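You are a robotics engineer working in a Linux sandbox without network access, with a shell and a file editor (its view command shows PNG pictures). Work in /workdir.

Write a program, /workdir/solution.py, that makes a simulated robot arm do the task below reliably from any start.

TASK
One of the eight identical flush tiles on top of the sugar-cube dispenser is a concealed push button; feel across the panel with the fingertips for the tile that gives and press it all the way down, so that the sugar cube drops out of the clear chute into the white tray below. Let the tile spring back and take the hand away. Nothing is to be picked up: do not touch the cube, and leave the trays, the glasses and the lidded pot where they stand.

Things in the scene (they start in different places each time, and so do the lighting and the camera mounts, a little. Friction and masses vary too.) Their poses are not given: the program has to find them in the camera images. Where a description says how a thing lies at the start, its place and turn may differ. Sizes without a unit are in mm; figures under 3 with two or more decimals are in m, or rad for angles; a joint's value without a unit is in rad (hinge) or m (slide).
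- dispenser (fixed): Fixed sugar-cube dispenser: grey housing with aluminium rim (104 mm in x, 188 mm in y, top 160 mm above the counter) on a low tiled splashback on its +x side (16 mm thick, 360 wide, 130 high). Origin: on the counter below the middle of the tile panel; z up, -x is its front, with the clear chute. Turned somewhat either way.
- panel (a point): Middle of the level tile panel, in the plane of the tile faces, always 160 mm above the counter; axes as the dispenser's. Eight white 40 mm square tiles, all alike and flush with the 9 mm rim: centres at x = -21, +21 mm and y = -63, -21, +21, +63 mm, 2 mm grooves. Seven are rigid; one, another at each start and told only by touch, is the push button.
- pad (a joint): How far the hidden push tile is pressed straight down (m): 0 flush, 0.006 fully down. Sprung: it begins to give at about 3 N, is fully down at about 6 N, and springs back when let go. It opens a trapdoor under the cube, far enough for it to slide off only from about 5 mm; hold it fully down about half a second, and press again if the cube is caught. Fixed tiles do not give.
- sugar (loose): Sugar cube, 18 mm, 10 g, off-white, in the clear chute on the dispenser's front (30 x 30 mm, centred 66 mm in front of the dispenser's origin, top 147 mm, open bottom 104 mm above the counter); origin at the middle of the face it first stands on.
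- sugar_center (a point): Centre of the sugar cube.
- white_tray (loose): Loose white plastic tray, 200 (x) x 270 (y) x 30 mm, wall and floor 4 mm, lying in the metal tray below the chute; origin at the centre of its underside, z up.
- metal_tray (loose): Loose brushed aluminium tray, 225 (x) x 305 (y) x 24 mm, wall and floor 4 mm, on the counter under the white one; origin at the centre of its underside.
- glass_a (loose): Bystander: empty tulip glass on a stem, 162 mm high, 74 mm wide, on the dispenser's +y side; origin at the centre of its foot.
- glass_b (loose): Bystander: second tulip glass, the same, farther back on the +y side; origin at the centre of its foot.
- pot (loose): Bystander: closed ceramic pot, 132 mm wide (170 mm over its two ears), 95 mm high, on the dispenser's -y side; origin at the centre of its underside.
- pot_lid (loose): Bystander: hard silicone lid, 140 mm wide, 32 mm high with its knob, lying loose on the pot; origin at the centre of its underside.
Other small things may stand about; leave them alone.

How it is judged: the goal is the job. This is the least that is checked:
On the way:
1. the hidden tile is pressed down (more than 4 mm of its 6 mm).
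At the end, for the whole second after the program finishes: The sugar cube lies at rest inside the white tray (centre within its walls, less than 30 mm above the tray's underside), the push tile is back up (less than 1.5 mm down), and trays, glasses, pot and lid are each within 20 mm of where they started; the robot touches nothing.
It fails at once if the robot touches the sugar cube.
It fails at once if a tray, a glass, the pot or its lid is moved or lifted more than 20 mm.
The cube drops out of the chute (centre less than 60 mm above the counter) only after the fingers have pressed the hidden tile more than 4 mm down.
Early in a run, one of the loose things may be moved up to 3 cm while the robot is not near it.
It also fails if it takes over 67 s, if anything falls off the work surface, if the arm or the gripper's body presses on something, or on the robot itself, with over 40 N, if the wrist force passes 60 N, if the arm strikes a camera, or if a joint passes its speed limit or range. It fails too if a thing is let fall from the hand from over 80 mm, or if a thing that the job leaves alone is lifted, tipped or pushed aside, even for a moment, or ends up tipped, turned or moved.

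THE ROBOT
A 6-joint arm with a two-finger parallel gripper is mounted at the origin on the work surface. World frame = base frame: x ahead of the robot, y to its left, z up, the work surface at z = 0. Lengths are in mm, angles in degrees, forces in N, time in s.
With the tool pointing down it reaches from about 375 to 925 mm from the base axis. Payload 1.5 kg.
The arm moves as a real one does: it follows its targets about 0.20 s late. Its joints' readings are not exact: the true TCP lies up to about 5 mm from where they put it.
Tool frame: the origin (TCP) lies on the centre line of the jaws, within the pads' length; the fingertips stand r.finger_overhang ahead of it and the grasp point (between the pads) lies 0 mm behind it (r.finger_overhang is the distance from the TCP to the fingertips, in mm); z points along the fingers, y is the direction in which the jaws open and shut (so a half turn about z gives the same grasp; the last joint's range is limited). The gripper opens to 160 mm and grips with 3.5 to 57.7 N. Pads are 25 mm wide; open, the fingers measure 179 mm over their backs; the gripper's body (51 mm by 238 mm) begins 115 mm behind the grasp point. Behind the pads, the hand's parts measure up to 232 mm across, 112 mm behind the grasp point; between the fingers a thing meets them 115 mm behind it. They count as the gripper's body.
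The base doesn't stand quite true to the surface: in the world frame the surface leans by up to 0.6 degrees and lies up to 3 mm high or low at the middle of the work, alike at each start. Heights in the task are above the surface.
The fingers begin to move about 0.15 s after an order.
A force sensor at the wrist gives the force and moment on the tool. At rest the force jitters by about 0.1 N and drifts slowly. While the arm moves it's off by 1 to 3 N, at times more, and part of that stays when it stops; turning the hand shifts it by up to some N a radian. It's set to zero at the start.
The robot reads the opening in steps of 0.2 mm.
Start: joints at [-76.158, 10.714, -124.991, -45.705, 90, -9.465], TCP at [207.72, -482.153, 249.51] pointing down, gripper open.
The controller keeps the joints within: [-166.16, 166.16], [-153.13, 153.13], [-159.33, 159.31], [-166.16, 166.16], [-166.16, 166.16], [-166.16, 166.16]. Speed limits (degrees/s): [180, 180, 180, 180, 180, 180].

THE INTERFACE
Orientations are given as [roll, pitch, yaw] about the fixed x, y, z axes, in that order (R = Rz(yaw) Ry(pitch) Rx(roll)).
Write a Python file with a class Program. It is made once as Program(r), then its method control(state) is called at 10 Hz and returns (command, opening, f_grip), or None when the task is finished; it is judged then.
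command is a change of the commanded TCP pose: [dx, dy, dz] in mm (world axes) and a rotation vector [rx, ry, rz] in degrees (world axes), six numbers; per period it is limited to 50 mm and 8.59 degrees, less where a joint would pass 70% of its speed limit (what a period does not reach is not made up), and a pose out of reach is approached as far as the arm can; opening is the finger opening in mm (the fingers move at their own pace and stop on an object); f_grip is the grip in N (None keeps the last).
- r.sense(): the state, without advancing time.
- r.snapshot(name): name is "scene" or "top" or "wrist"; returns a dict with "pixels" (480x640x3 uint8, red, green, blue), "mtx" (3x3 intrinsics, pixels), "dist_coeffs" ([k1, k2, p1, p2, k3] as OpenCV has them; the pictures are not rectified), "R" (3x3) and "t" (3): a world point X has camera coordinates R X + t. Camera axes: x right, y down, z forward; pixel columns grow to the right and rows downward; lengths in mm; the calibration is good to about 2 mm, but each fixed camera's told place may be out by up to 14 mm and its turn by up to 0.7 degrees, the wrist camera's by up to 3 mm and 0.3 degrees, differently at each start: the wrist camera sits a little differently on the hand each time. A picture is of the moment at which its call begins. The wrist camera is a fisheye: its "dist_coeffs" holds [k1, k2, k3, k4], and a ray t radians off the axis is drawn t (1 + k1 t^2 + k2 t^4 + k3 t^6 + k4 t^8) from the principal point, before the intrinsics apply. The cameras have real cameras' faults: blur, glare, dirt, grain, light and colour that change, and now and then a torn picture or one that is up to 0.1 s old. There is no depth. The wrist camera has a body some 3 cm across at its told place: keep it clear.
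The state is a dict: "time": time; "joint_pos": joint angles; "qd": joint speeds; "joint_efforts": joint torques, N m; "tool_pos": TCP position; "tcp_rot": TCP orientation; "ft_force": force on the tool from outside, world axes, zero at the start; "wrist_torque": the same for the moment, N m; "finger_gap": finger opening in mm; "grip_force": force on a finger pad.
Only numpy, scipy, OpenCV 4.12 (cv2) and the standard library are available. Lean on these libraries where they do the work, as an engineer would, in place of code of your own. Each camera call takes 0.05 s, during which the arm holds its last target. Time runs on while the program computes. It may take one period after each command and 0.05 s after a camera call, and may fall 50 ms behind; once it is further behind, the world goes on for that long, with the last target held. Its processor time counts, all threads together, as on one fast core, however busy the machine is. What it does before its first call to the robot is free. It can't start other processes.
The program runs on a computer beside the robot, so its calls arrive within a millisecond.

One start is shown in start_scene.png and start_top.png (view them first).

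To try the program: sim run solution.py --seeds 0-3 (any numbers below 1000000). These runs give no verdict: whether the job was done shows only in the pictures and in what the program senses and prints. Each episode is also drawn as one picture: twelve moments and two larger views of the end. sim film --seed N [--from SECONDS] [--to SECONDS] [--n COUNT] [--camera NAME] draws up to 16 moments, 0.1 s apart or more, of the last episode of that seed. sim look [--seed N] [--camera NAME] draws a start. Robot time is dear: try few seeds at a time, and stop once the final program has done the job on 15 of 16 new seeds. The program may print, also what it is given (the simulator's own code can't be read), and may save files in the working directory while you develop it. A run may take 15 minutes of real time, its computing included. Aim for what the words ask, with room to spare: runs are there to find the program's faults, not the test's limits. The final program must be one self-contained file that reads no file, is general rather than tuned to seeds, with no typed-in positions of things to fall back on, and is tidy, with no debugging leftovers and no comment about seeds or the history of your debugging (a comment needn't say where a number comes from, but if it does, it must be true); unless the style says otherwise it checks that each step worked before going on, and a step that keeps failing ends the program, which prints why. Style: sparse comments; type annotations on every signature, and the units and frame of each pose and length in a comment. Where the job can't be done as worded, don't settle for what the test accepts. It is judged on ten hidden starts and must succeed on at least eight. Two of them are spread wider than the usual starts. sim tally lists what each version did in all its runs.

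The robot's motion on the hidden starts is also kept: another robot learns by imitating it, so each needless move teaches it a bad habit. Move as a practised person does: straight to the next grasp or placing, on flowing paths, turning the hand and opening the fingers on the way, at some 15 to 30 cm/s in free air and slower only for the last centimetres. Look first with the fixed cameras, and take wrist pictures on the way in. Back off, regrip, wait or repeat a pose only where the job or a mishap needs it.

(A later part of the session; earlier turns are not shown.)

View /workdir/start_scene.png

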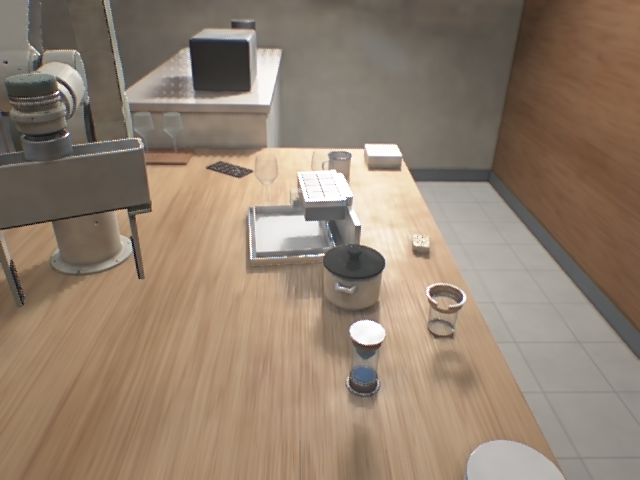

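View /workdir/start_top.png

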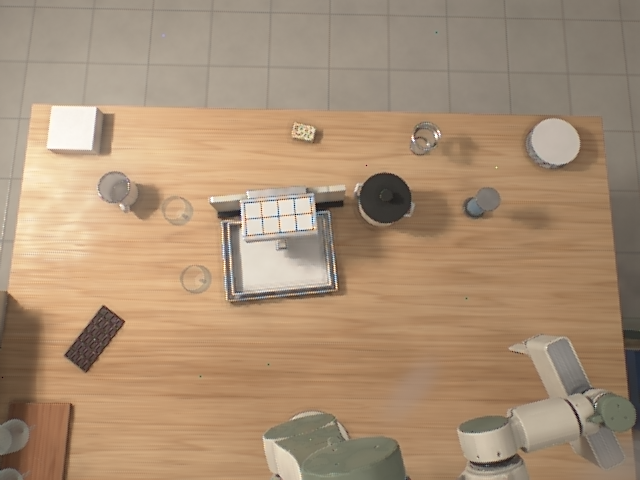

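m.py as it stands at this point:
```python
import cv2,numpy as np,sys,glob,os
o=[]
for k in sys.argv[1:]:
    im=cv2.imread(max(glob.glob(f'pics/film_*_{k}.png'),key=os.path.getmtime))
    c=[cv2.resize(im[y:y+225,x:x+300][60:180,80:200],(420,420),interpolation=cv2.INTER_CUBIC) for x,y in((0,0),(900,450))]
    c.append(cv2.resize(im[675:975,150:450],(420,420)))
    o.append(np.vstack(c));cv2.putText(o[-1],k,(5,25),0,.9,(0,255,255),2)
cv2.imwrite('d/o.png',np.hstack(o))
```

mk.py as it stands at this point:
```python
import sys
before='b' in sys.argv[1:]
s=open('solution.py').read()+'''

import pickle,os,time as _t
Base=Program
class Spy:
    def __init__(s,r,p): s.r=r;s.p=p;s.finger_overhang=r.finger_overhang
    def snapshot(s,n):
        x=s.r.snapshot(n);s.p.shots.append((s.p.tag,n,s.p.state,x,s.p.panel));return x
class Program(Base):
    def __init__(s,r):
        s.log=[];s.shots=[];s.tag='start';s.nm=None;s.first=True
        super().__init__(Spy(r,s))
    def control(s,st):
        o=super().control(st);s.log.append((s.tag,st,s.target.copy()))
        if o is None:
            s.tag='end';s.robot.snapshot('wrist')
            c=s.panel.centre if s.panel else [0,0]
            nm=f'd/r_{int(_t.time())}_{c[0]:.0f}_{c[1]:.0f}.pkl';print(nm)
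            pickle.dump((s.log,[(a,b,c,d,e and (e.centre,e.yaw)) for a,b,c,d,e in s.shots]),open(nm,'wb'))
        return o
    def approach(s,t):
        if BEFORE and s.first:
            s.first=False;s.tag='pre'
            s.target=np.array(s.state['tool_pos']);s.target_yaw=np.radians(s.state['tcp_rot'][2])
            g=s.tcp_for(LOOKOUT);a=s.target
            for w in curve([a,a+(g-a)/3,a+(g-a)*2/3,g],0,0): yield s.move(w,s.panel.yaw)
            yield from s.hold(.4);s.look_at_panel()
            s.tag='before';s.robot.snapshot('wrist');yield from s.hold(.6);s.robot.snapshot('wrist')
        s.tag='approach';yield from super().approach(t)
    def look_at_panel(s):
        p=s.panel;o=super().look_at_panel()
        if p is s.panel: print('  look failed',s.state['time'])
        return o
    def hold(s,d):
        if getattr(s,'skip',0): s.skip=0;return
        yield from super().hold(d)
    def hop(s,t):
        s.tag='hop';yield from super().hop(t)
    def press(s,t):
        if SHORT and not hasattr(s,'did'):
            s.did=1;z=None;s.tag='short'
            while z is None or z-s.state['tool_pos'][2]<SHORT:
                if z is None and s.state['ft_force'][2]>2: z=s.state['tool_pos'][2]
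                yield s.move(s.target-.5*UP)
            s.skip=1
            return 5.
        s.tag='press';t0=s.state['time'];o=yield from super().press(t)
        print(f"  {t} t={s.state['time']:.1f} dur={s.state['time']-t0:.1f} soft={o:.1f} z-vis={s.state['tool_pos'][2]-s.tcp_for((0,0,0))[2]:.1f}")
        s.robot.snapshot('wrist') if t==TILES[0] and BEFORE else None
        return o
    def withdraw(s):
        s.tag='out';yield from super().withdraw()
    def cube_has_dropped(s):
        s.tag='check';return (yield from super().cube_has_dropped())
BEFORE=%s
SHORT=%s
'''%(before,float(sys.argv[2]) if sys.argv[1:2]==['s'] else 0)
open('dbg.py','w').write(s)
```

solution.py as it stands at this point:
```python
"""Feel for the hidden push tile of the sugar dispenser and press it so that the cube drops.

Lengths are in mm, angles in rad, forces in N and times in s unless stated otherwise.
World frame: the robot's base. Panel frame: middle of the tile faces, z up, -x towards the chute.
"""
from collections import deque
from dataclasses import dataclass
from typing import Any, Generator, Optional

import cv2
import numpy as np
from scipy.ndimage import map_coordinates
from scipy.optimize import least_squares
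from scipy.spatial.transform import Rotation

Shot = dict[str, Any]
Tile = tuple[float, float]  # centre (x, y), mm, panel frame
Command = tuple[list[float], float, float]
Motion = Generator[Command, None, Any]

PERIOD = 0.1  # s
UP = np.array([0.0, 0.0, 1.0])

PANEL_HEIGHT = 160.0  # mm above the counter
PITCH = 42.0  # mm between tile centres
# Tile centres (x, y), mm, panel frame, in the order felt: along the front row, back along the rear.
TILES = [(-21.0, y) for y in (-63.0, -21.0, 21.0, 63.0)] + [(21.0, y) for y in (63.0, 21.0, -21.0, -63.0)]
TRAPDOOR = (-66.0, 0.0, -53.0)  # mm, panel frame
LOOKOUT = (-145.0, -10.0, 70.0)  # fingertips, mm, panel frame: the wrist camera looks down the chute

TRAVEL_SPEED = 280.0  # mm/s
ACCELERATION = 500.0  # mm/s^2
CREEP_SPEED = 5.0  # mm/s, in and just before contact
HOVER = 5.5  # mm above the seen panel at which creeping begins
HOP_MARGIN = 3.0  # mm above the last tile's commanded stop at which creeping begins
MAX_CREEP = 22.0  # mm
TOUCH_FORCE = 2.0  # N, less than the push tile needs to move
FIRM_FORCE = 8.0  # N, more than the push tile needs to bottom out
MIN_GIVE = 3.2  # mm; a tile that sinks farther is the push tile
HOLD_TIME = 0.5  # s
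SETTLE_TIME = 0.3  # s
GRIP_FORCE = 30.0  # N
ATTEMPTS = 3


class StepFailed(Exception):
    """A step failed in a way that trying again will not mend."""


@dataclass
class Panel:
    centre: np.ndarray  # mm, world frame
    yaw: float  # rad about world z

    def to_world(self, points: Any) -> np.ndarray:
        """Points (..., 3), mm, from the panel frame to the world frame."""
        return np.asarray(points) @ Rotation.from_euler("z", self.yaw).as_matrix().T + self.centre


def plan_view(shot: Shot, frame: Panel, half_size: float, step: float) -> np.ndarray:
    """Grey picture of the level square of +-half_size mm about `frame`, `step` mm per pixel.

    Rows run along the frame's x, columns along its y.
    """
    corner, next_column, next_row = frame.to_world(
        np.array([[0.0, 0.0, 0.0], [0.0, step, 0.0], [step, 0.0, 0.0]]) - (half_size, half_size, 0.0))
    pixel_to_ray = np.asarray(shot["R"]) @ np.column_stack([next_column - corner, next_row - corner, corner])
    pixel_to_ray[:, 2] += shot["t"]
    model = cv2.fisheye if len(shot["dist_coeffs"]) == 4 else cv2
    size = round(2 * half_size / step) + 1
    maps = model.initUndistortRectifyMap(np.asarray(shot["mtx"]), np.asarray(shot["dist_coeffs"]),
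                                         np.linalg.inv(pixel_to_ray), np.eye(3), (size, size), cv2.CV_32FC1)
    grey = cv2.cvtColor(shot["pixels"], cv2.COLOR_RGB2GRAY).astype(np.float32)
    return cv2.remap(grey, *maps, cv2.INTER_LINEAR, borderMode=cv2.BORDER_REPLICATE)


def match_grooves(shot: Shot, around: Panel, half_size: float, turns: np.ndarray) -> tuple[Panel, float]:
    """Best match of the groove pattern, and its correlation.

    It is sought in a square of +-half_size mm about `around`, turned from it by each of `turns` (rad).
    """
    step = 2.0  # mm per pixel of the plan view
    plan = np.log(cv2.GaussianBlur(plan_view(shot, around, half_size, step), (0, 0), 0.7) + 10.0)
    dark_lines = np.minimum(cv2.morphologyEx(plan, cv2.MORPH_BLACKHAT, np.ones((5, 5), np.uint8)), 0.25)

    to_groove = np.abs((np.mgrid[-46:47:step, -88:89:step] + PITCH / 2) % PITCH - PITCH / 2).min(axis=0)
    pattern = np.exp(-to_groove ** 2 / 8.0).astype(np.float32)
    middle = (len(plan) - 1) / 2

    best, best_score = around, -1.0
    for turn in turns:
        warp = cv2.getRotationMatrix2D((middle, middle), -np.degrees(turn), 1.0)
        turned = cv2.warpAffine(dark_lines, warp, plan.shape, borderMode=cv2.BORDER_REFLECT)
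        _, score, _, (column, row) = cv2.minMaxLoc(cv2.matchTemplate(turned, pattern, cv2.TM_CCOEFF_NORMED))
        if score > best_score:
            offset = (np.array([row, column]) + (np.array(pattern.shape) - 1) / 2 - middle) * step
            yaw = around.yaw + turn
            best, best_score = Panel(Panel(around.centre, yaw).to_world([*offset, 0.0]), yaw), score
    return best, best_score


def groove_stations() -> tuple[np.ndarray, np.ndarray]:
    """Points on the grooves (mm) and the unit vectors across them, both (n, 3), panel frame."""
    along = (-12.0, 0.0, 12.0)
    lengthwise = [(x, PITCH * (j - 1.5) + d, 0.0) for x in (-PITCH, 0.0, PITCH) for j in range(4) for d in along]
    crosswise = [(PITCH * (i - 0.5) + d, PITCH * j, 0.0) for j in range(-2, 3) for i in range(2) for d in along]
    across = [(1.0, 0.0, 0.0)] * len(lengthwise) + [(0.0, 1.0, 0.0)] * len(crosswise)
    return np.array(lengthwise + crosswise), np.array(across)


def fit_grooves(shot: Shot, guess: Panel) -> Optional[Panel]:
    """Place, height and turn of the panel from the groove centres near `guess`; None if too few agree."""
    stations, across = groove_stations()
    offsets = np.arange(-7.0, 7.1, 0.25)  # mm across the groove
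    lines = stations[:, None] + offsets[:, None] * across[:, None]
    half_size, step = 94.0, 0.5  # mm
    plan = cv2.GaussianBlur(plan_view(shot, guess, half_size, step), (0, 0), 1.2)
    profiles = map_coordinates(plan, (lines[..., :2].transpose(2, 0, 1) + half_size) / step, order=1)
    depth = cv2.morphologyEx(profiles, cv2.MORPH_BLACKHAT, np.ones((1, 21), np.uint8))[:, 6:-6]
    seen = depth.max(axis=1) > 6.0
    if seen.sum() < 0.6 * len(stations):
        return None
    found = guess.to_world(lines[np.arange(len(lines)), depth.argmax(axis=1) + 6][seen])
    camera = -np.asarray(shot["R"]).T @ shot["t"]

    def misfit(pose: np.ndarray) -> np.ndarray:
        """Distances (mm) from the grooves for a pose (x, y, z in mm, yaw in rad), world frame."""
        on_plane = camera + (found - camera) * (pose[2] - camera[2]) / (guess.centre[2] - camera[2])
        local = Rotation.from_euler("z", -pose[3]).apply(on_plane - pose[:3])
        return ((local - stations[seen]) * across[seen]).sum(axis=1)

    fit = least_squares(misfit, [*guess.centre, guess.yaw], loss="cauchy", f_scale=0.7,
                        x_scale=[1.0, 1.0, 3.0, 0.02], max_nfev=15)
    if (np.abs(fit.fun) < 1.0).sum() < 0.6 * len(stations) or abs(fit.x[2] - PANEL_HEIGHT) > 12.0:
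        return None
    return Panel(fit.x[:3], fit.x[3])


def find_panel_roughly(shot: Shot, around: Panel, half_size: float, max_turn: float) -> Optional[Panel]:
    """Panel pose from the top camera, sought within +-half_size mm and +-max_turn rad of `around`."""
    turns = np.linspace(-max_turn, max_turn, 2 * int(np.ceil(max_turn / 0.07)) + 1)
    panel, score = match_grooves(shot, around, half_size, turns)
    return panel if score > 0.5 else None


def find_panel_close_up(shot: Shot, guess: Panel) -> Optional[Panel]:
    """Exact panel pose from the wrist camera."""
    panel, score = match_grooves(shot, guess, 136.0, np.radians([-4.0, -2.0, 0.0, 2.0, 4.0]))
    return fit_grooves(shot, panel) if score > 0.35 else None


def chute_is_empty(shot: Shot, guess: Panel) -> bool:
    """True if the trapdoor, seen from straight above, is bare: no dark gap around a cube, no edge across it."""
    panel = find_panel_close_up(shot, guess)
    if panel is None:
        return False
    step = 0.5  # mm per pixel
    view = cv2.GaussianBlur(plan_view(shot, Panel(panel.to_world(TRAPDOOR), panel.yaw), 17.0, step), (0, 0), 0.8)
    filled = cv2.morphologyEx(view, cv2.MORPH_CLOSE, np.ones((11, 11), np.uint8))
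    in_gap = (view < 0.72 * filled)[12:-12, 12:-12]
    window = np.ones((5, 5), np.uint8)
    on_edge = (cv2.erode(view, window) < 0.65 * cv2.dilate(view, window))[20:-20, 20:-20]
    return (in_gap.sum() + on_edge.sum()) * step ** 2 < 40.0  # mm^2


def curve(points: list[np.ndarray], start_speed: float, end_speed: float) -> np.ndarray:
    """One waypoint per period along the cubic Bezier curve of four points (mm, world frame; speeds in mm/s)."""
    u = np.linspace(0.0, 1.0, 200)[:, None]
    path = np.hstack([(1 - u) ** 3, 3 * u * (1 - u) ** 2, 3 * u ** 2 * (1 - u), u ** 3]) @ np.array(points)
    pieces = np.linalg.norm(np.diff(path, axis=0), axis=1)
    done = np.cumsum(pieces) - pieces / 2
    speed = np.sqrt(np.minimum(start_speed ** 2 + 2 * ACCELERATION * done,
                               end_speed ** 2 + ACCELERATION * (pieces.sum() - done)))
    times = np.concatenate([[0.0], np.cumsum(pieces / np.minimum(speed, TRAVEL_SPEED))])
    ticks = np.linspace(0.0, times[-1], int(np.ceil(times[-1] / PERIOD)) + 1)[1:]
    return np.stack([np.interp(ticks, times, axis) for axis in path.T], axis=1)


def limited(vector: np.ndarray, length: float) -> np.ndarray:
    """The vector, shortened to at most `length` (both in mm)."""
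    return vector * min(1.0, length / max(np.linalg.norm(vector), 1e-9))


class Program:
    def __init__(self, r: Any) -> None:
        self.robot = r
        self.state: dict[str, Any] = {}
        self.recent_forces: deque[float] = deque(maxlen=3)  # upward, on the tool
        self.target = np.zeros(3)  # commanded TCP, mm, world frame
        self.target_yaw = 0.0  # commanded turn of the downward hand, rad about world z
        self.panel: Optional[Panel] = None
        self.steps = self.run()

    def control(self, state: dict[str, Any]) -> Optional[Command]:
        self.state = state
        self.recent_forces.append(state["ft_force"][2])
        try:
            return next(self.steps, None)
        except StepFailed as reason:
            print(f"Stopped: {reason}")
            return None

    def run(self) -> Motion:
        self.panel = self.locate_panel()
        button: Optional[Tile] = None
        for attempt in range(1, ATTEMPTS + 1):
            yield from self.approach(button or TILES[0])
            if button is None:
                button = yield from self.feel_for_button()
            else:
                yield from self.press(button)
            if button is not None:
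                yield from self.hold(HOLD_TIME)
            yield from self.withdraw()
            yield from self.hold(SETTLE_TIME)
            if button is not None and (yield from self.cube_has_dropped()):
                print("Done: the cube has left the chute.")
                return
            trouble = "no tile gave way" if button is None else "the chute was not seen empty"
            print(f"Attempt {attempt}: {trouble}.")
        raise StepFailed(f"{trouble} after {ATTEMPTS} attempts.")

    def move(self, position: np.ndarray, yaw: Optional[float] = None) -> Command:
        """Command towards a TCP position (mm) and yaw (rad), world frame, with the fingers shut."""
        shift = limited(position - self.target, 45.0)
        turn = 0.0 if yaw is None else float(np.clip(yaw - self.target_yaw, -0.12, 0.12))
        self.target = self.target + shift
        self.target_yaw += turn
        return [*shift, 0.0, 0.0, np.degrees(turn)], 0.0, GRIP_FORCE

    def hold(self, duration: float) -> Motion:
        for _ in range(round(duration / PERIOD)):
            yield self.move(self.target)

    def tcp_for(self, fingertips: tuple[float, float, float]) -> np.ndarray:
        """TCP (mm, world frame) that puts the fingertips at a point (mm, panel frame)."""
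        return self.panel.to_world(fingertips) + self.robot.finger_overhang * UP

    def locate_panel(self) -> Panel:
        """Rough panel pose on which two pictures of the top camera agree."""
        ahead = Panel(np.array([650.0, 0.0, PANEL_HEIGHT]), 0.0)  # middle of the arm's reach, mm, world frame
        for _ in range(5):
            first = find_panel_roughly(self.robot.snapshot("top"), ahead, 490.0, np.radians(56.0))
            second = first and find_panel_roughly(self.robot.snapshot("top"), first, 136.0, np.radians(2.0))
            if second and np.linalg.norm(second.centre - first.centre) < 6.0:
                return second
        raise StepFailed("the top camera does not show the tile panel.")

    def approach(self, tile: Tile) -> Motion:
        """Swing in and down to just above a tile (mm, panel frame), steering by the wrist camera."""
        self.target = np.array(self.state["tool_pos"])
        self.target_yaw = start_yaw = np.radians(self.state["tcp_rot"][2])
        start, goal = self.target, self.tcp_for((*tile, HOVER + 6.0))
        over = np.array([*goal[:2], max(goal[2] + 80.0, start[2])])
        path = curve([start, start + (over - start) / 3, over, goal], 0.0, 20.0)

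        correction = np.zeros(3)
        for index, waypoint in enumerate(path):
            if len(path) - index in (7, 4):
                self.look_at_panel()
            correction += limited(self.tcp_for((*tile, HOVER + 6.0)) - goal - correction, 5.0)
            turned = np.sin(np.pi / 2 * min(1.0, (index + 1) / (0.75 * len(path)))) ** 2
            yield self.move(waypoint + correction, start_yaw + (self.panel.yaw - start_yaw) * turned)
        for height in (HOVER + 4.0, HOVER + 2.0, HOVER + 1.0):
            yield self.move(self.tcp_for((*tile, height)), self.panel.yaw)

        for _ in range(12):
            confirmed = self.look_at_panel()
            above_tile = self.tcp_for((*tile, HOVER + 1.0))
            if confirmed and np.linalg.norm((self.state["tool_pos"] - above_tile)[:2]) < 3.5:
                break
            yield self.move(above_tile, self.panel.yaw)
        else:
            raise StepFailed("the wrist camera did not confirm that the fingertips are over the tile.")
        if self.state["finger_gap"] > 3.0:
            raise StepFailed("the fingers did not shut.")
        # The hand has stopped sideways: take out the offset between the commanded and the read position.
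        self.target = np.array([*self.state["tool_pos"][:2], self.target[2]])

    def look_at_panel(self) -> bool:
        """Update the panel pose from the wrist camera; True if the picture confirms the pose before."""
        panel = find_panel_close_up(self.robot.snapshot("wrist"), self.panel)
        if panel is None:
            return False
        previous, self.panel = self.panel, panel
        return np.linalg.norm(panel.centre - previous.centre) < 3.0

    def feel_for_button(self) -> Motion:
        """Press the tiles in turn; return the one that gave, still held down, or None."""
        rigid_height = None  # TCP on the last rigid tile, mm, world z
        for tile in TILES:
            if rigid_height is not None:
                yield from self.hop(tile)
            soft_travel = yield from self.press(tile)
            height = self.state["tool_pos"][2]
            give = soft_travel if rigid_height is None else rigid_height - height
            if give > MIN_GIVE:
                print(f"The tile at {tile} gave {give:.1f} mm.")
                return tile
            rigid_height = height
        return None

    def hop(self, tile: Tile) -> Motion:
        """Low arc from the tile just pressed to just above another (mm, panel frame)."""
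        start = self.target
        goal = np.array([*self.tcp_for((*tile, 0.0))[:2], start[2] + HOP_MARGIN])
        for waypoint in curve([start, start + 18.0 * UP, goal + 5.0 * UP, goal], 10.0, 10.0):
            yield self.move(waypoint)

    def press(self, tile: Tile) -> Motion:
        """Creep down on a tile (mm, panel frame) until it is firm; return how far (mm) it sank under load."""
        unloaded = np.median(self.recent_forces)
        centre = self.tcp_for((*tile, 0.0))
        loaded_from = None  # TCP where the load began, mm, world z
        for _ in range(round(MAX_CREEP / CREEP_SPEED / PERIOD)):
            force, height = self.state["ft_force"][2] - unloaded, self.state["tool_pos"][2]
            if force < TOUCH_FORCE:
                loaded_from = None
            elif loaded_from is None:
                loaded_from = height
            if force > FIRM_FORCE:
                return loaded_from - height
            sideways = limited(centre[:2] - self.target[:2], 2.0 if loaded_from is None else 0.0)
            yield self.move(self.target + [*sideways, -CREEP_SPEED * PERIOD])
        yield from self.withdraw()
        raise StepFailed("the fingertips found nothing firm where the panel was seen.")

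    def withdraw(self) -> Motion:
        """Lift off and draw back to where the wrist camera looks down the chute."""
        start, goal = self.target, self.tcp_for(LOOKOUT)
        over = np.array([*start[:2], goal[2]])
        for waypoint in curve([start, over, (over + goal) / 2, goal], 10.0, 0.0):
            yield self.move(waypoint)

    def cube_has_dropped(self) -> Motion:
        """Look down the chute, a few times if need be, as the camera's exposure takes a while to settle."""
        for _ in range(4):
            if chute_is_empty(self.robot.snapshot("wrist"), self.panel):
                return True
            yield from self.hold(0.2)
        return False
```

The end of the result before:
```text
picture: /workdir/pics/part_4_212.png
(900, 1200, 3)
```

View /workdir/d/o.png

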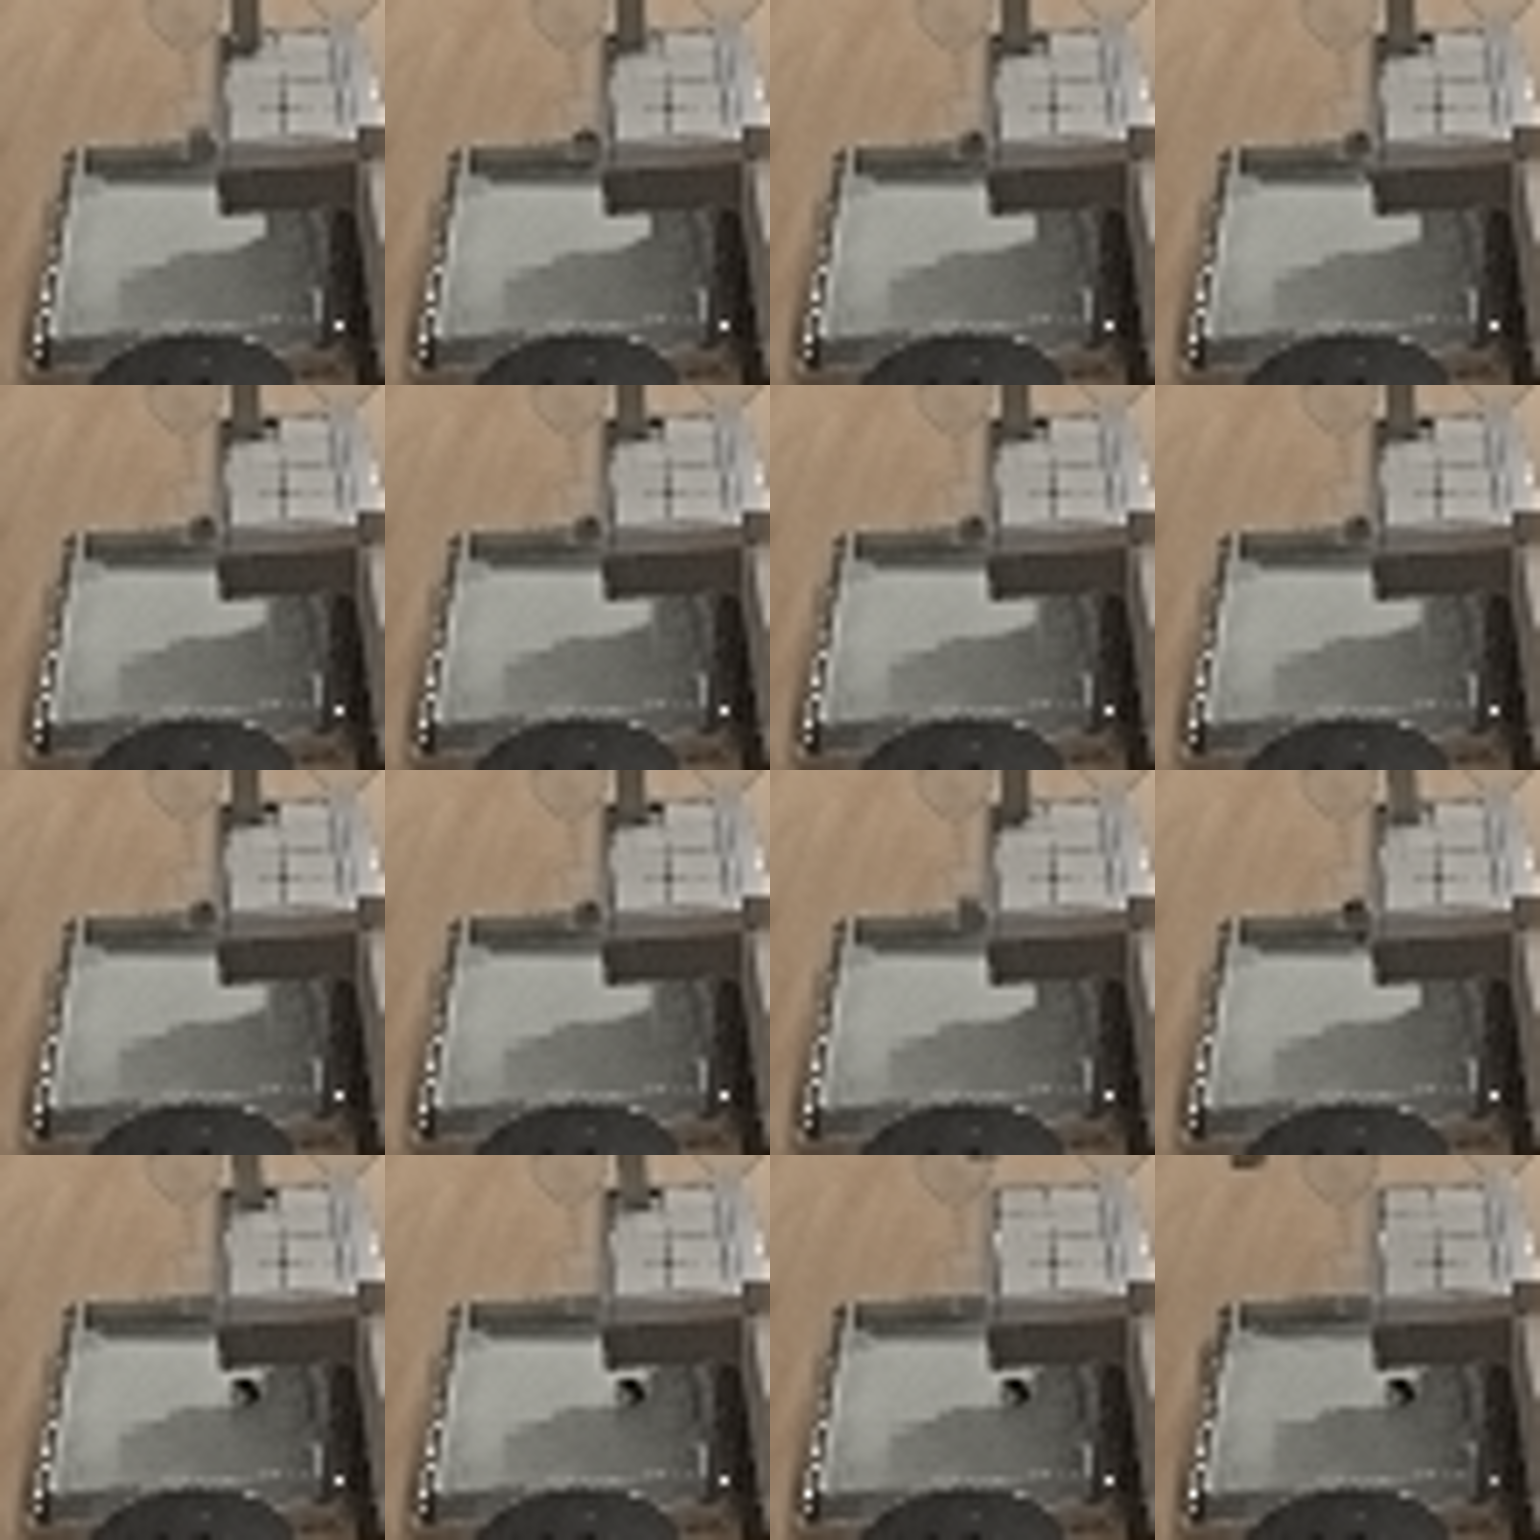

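```bash
cd /workdir; cp solution.py d/v_slow.py; python3 - <<'E'
s=open('solution.py').read()
def rep(a,b):
    global s
    assert s.count(a)==1,a
    s=s.replace(a,b)
def between(a,b,new):
    global s
    i=s.index(a);j=s.index(b,i) if b else len(s)
    s=s[:i]+new+s[j:]
rep("MIN_GIVE = 3.2 ","MIN_GIVE = 0.8 ")
rep("PITCH = 42.0  # mm between tile centres\n","PITCH = 42.0  # mm between tile centres\nSTROKE = 6.0  # mm that the push tile travels\n")
between("        button: Optional[Tile] = None","    def move",'''        tiles = TILES
        for attempt in range(1, ATTEMPTS + 1):
            yield from self.approach(tiles[0])
            button = yield from self.find_and_push(tiles)
            yield from self.withdraw()
            yield from self.hold(SETTLE_TIME)
            if button is None:
                trouble = "no tile gave way"
            elif (yield from self.cube_has_dropped()):
                print("Done: the cube has left the chute.")
                return
            else:
                trouble = "the chute was not seen empty"
                tiles = [button]
            print(f"Attempt {attempt}: {trouble}.")
        raise StepFailed(f"{trouble} after {ATTEMPTS} attempts.")

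''')
between("    def feel_for_button","    def hop",'''    def find_and_push(self, tiles: list[Tile]) -> Motion:
        """Feel the tiles in turn and push home the one that gives; return it, or None."""
        flush = None  # TCP on the last rigid tile, mm, world z
        for tile in tiles:
            if flush is not None:
                yield from self.hop(tile)
            unloaded = np.median(self.recent_forces)
            sunk = yield from self.feel(tile, flush, unloaded)
            if sunk is not None:
                print(f"The tile at {tile} gives.")
                yield from self.push_home(sunk, unloaded)
                return tile
            flush = self.state["tool_pos"][2]
        return None

''')
between("    def press","    def withdraw",'''    def feel(self, tile: Tile, flush: Optional[float], unloaded: float) -> Motion:
        """Creep down on a tile; return how far (mm) it has sunk once it gives, or None if it is rigid.

        `flush` is the TCP's world z (mm) on a neighbouring tile, if known; `unloaded` the upward force in the air.
        """
        centre = self.tcp_for((*tile, 0.0))
        touched_at = None  # TCP, mm, world z
        for _ in range(round(MAX_CREEP / CREEP_SPEED / PERIOD)):
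            force, height = self.state["ft_force"][2] - unloaded, self.state["tool_pos"][2]
            if force > FIRM_FORCE:
                return None
            if force < TOUCH_FORCE:
                touched_at = None
            else:
                touched_at = touched_at or height
                sunk = (flush or touched_at) - height
                if sunk > MIN_GIVE:
                    return sunk
            sideways = limited(centre[:2] - self.target[:2], 0.0 if touched_at else 2.0)
            yield self.move(self.target + [*sideways, -CREEP_SPEED * PERIOD])
        yield from self.withdraw()
        raise StepFailed("the fingertips touched nothing where the panel was seen.")

    def push_home(self, sunk: float, unloaded: float) -> Motion:
        """Push a tile that has sunk by `sunk` mm to its stop and hold it there.

        It takes one brisk stroke: a trapdoor that opens slowly tips the cube until it wedges in the chute.
        """
        yield self.move(self.target - (STROKE - sunk) * UP)
        yield from self.hold(0.4)
        for _ in range(12):
            if self.state["ft_force"][2] - unloaded > FIRM_FORCE:
                yield from self.hold(HOLD_TIME)
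                return
            yield self.move(self.target - 0.5 * CREEP_SPEED * PERIOD * UP)
        yield from self.withdraw()
        raise StepFailed("the push tile did not come to a stop.")

''')
open('solution.py','w').write(s)
E
cat > mk.py <<'E'
import sys,json
opt=dict(FIRST=None,SLOW=0,BEFORE=0)
for a in sys.argv[1:]:
    k,v=a.split('=');opt[k]=eval(v)
s=open('solution.py').read()+'\n'+''.join(f'{k}={v!r}\n' for k,v in opt.items())+'''
import pickle,os,time as _t
Base=Program
class Spy:
    def __init__(s,r,p): s.r=r;s.p=p;s.finger_overhang=r.finger_overhang
    def snapshot(s,n):
        x=s.r.snapshot(n);s.p.shots.append((s.p.tag,n,s.p.state,x,s.p.panel));return x
class Program(Base):
    def __init__(s,r):
        s.log=[];s.shots=[];s.tag='start';s.n=0
        super().__init__(Spy(r,s))
    def control(s,st):
        o=super().control(st);s.log.append((s.tag,st,s.target.copy()))
        if o is None:
            c=s.panel.centre if s.panel else [0,0]
            nm=f'd/r_{int(_t.time())}_{c[0]:.0f}_{c[1]:.0f}.pkl';print(nm)
            pickle.dump((s.log,[(a,b,c,d,e and (e.centre,e.yaw)) for a,b,c,d,e in s.shots]),open(nm,'wb'))
        return o
    def locate_panel(s):
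        global TILES
        p=super().locate_panel();print('  panel',p)
        if FIRST: TILES=FIRST
        return p
    def approach(s,t):
        s.tag='approach';yield from super().approach(t)
    def hop(s,t):
        s.tag='hop';yield from super().hop(t)
    def feel(s,*a):
        s.tag='feel';return (yield from super().feel(*a))
    def push_home(s,sunk,u):
        s.tag='push';s.n+=1;z=s.state['tool_pos'][2]+sunk;tr=[]
        if s.n<=SLOW:
            while s.state['ft_force'][2]-u<8: yield s.move(s.target-.5*UP)
            yield from s.hold(.5);return
        for c in super().push_home(sunk,u):
            tr.append(f"{z-s.state['tool_pos'][2]:.1f}/{s.state['ft_force'][2]-u:.0f}");yield c
        print('  ',*tr)
    def withdraw(s):
        s.tag='out';yield from super().withdraw()
    def cube_has_dropped(s):
        s.tag='check';return (yield from super().cube_has_dropped())
'''
open('dbg.py','w').write(s)
E
python3 mk.py 'FIRST=[(21.,63.)]'; sim run dbg.py --seeds 211-211;python3 mk.py 'FIRST=[(-21.,21.),(-21.,63.)]'; sim run dbg.py --seeds 212-213; python3 m.py 211 212 213
```

View /workdir/d/o.png

```text
seed 211: ran (10.27 s, 0.17 s of it while the program computed)
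  peaks (forces smoothed over 0.04 s; joint_speed as a share of its limit): {'wrist_N': 18.91, 'joint_speed': 0.19}
  printed:
      panel Panel(centre=array([538.6831792 , -70.17524783, 160.        ]), yaw=np.float64(0.10471975511965975))
    The tile at (21.0, 63.0) gives.
       0.9/3 1.5/3 3.7/5 5.8/6 6.2/17 6.1/14 6.1/15 6.2/15 6.2/15 6.1/15
    Done: the cube has left the chute.
    d/r_1799218822_550_-67.pkl
seed 211 drawn, picture: /workdir/pics/film_39_211.png
1 run
seed 212: ran (11.02 s, 0.12 s of it while the program computed)
  peaks (forces smoothed over 0.04 s; joint_speed as a share of its limit): {'wrist_N': 20.84, 'joint_speed': 0.21}
  printed:
      panel Panel(centre=array([ 488.36634946, -125.58090227,  160.        ]), yaw=np.float64(0.10471975511965964))
    The tile at (-21.0, 63.0) gives.
       1.1/3 1.7/4 3.8/5 5.9/5 6.3/14 6.4/17 6.4/17 6.4/18 6.4/18 6.4/18
    Done: the cube has left the chute.
    d/r_1799218837_480_-124.pkl
seed 213: ran (9.72 s, 0.12 s of it while the program computed)
  peaks (forces smoothed over 0.04 s; joint_speed as a share of its limit): {'wrist_N': 19.46, 'joint_speed': 0.19}
  printed:
      panel Panel(centre=array([560.30312915, -49.86453007, 160.        ]), yaw=np.float64(-0.10471975511965975))
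    The tile at (-21.0, 21.0) gives.
       0.9/3 1.5/4 3.7/4 5.8/6 6.1/15 6.1/15 6.1/15 6.1/16 6.1/16 6.1/16
    Done: the cube has left the chute.
    d/r_1799218836_567_-63.pkl
seed 212 drawn, picture: /workdir/pics/film_41_212.png
seed 213 drawn, picture: /workdir/pics/film_41_213.png
2 run
```

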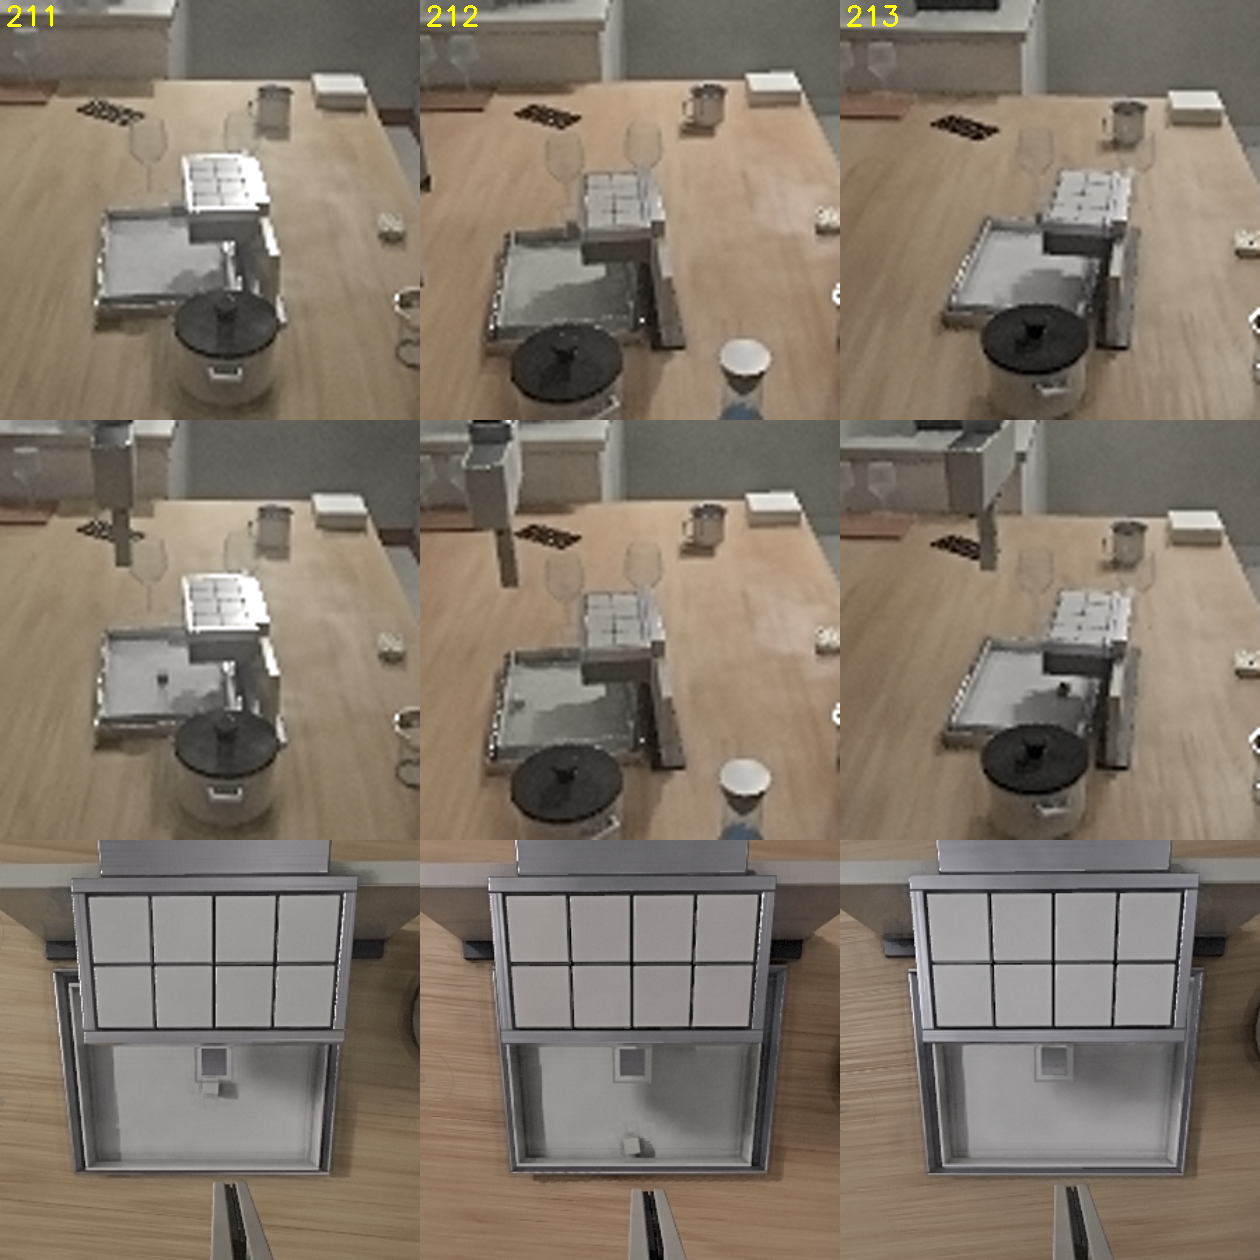

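```bash
cd /workdir; mv d/r_* d/a; python3 - <<'E'
s=open('solution.py').read()
a="                if sunk > MIN_GIVE:\n"
assert a in s
s=s.replace(a,"                if sunk > MIN_GIVE and touched_at - height > MIN_GIVE / 3:\n")
open('solution.py','w').write(s)
E
python3 mk.py 'FIRST=[(21.,63.)]' SLOW=1; sim run dbg.py --seeds 211-211;python3 mk.py 'FIRST=[(-21.,21.),(-21.,63.)]' SLOW=1; sim run dbg.py --seeds 212-213; python3 v7.py d/r_*
cat > v9.py <<'E'
import pickle,glob,sys,cv2,numpy as np,solution as S
ims=[]
for f in sys.argv[1:]:
    log,shots=pickle.load(open(f,'rb'));last=-9
    for tag,n,st,x,p in shots:
        if tag not in('before','check'):continue
        if st['time']-last>2:
            P=S.find_panel_close_up(x,S.Panel(*p));F=S.Panel(P.to_world(S.TRAPDOOR),P.yaw)
            v=np.dstack([S.plan_view({**x,'pixels':x['pixels'][...,[c]*3]},F,20,.14) for c in(2,1,0)])[::-1,::-1]
            im=np.clip(v/np.percentile(v,90)*220,0,255).astype(np.uint8).copy();cv2.putText(im,f"{f[-11:-4]} {st['time']:.0f}",(2,14),0,.5,(0,0,255),1);ims.append(im)
        last=st['time']
while len(ims)%6: ims.append(ims[0]*0)
cv2.imwrite('d/o.png',np.vstack([np.hstack(ims[i:i+6]) for i in range(0,len(ims),6)]))
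E
python3 v9.py d/r_* d/a/r_*
```

View /workdir/d/o.png

```text
seed 211: ran (19.12 s, 0.07 s of it while the program computed)
  peaks (forces smoothed over 0.04 s; joint_speed as a share of its limit): {'wrist_N': 26.93, 'joint_speed': 0.19}
  printed:
      panel Panel(centre=array([538.6831792 , -70.17524783, 160.        ]), yaw=np.float64(0.10471975511965975))
    The tile at (21.0, 63.0) gives.
    Attempt 1: the chute was not seen empty.
    The tile at (21.0, 63.0) gives.
       1.0/3 1.6/4 3.8/5 5.8/11 5.8/17 5.9/19 5.9/20 5.9/18 5.9/19 5.9/19
    Done: the cube has left the chute.
    d/r_1799218885_550_-67.pkl
seed 211 drawn, picture: /workdir/pics/film_42_211.png
1 run
seed 212: ran (19.47 s, 0.12 s of it while the program computed)
  peaks (forces smoothed over 0.04 s; joint_speed as a share of its limit): {'wrist_N': 31.66, 'joint_speed': 0.21}
  printed:
      panel Panel(centre=array([ 488.36634946, -125.58090227,  160.        ]), yaw=np.float64(0.10471975511965964))
    The tile at (-21.0, 63.0) gives.
    Attempt 1: the chute was not seen empty.
    The tile at (-21.0, 63.0) gives.
       1.0/3 1.6/4 3.8/4 5.9/6 6.1/22 6.0/20 6.1/22 6.1/22 6.1/23 6.1/23
    Done: the cube has left the chute.
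    d/r_1799218909_480_-124.pkl
seed 213: ran (10.2 s)
  peaks (forces smoothed over 0.04 s; joint_speed as a share of its limit): {'wrist_N': 23.29, 'joint_speed': 0.19}
  printed:
      panel Panel(centre=array([560.30312915, -49.86453007, 160.        ]), yaw=np.float64(-0.10471975511965975))
    The tile at (-21.0, 21.0) gives.
    Done: the cube has left the chute.
    d/r_1799218900_567_-63.pkl
seed 212 drawn, picture: /workdir/pics/film_44_212.png
seed 213 drawn, picture: /workdir/pics/film_44_213.png
2 run
d/r_1799218885_550_-67.pkl check 9.5 110.75 7.25 False
d/r_1799218885_550_-67.pkl check 9.8 106.75 7.25 False
d/r_1799218885_550_-67.pkl check 10.0 98.25 7.25 False
d/r_1799218885_550_-67.pkl check 10.3 111.75 8.25 False
d/r_1799218885_550_-67.pkl check 17.8 0.0 0.0 True
d/r_1799218900_567_-63.pkl check 8.8 7.75 0.0 True
d/r_1799218909_480_-124.pkl check 10.3 189.75 127.0 False
d/r_1799218909_480_-124.pkl check 10.5 89.5 7.0 False
d/r_1799218909_480_-124.pkl check 10.8 91.75 7.25 False
d/r_1799218909_480_-124.pkl check 11.0 80.25 7.25 False
d/r_1799218909_480_-124.pkl check 18.1 0.0 0.0 True
```

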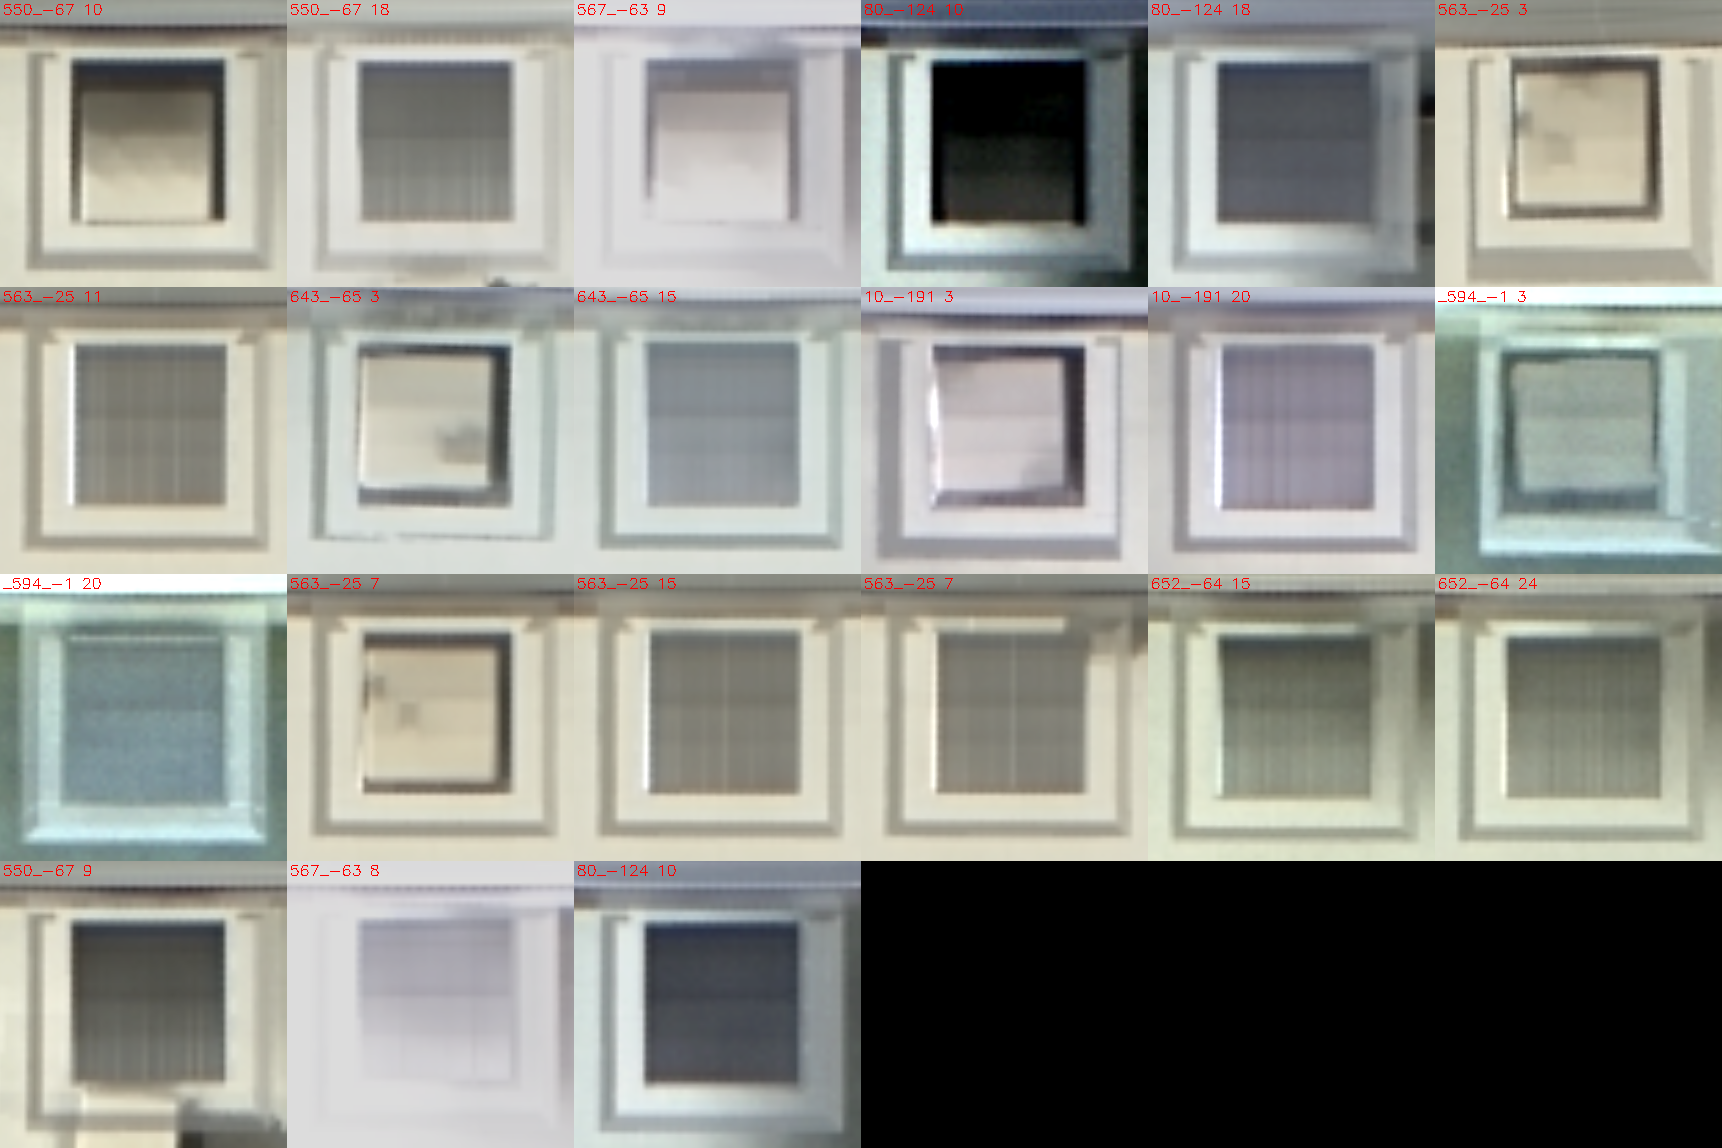

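```bash
cd /workdir; mv d/r_* d/a; cat > v10.py <<'E'
import pickle,glob,sys,cv2,numpy as np,solution as S
from scipy.ndimage import grey_closing
np.set_printoptions(precision=2,suppress=True,linewidth=220)
for f in sys.argv[1:]:
    log,shots=pickle.load(open(f,'rb'))
    for tag,n,st,x,p in shots:
        if tag not in('before','check'):continue
        P=S.find_panel_close_up(x,S.Panel(*p))
        if P is None: print(f,'none');continue
        F=S.Panel(P.to_world(S.TRAPDOOR),P.yaw)
        v=S.plan_view(x,F,17.,.5)
        pr=v[20:-20].mean(0); c=grey_closing(pr,11); dip=(1-pr/c)[10:-10]
        px=v[:,20:-20].mean(1); c=grey_closing(px,15); dx=(1-px/c)[10:-10]
        print(f[-12:-4],tag,round(st['time'],1),'side %.2f area %.2f | fb %.2f'%(dip.max(),np.maximum(dip-.04,0).sum()/2,dx.max()),'door %.0f ring %.0f'%(np.median(v[24:-24,24:-24]),pr.max()))
E
python3 v10.py d/a/r_*
```

```text
_563_-25 before 3.1 side 0.68 area 1.34 | fb 0.56 door 136 ring 161
_563_-25 before 3.9 side 0.60 area 1.31 | fb 0.56 door 128 ring 166
_563_-25 check 10.7 side 0.07 area 0.02 | fb 0.13 door 93 ring 185
_643_-65 before 3.3 side 0.63 area 1.51 | fb 0.53 door 146 ring 171
_643_-65 before 4.0 side 0.65 area 1.45 | fb 0.53 door 153 ring 174
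_643_-65 check 14.7 side 0.06 area 0.02 | fb 0.11 door 113 ring 168
610_-191 before 2.8 side 0.71 area 1.70 | fb 0.57 door 99 ring 119
610_-191 before 3.5 side 0.72 area 1.77 | fb 0.58 door 99 ring 124
610_-191 check 19.6 side 0.07 area 0.03 | fb 0.12 door 83 ring 143
0_594_-1 before 3.3 side 0.49 area 1.13 | fb 0.41 door 51 ring 64
0_594_-1 before 4.0 side 0.49 area 1.29 | fb 0.44 door 50 ring 64
0_594_-1 check 20.1 side 0.08 area 0.03 | fb 0.26 door 43 ring 65
_563_-25 check 7.2 side 0.64 area 1.18 | fb 0.52 door 140 ring 161
_563_-25 check 7.4 side 0.67 area 1.37 | fb 0.52 door 134 ring 169
_563_-25 check 7.7 side 0.69 area 1.43 | fb 0.50 door 141 ring 165
_563_-25 check 7.9 side 0.72 area 1.52 | fb 0.53 door 117 ring 142
_563_-25 check 14.7 side 0.07 area 0.02 | fb 0.13 door 92 ring 184
_563_-25 check 7.3 side 0.05 area 0.01 | fb 0.12 door 93 ring 181
_652_-64 check 14.9 side 0.08 area 0.05 | fb 0.32 door 76 ring 140
_652_-64 check 15.2 side 0.13 area 0.18 | fb 0.31 door 87 ring 163
_652_-64 check 15.4 side 0.11 area 0.08 | fb 0.31 door 76 ring 156
_652_-64 check 15.7 side 0.08 area 0.04 | fb 0.32 door 77 ring 155
_652_-64 check 23.8 side 0.06 area 0.03 | fb 0.24 door 89 ring 163
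_550_-67 check 8.9 side 0.14 area 0.18 | fb 0.24 door 52 ring 132
_567_-63 check 8.4 side 0.02 area 0.00 | fb 0.09 door 160 ring 193
480_-124 check 9.7 side 0.11 area 0.05 | fb 0.25 door 32 ring 101
_550_-67 check 9.5 side 0.65 area 1.53 | fb 0.51 door 88 ring 136
_550_-67 check 9.8 side 0.69 area 1.46 | fb 0.54 door 83 ring 123
_550_-67 check 10.0 side 0.66 area 1.29 | fb 0.53 door 91 ring 133
_550_-67 check 10.3 side 0.71 area 1.53 | fb 0.59 door 78 ring 116
_550_-67 check 17.8 side 0.05 area 0.01 | fb 0.14 door 100 ring 189
_567_-63 check 8.8 side 0.35 area 0.72 | fb 0.28 door 168 ring 193
480_-124 check 10.3 side 1.00 area 2.94 | fb 1.00 door 4 ring 42
480_-124 check 10.5 side 0.40 area 0.90 | fb 0.52 door 39 ring 103
480_-124 check 10.8 side 0.49 area 0.84 | fb 0.51 door 39 ring 103
480_-124 check 11.0 side 0.47 area 0.74 | fb 0.49 door 42 ring 108
480_-124 check 18.1 side 0.07 area 0.02 | fb 0.22 door 50 ring 132
```

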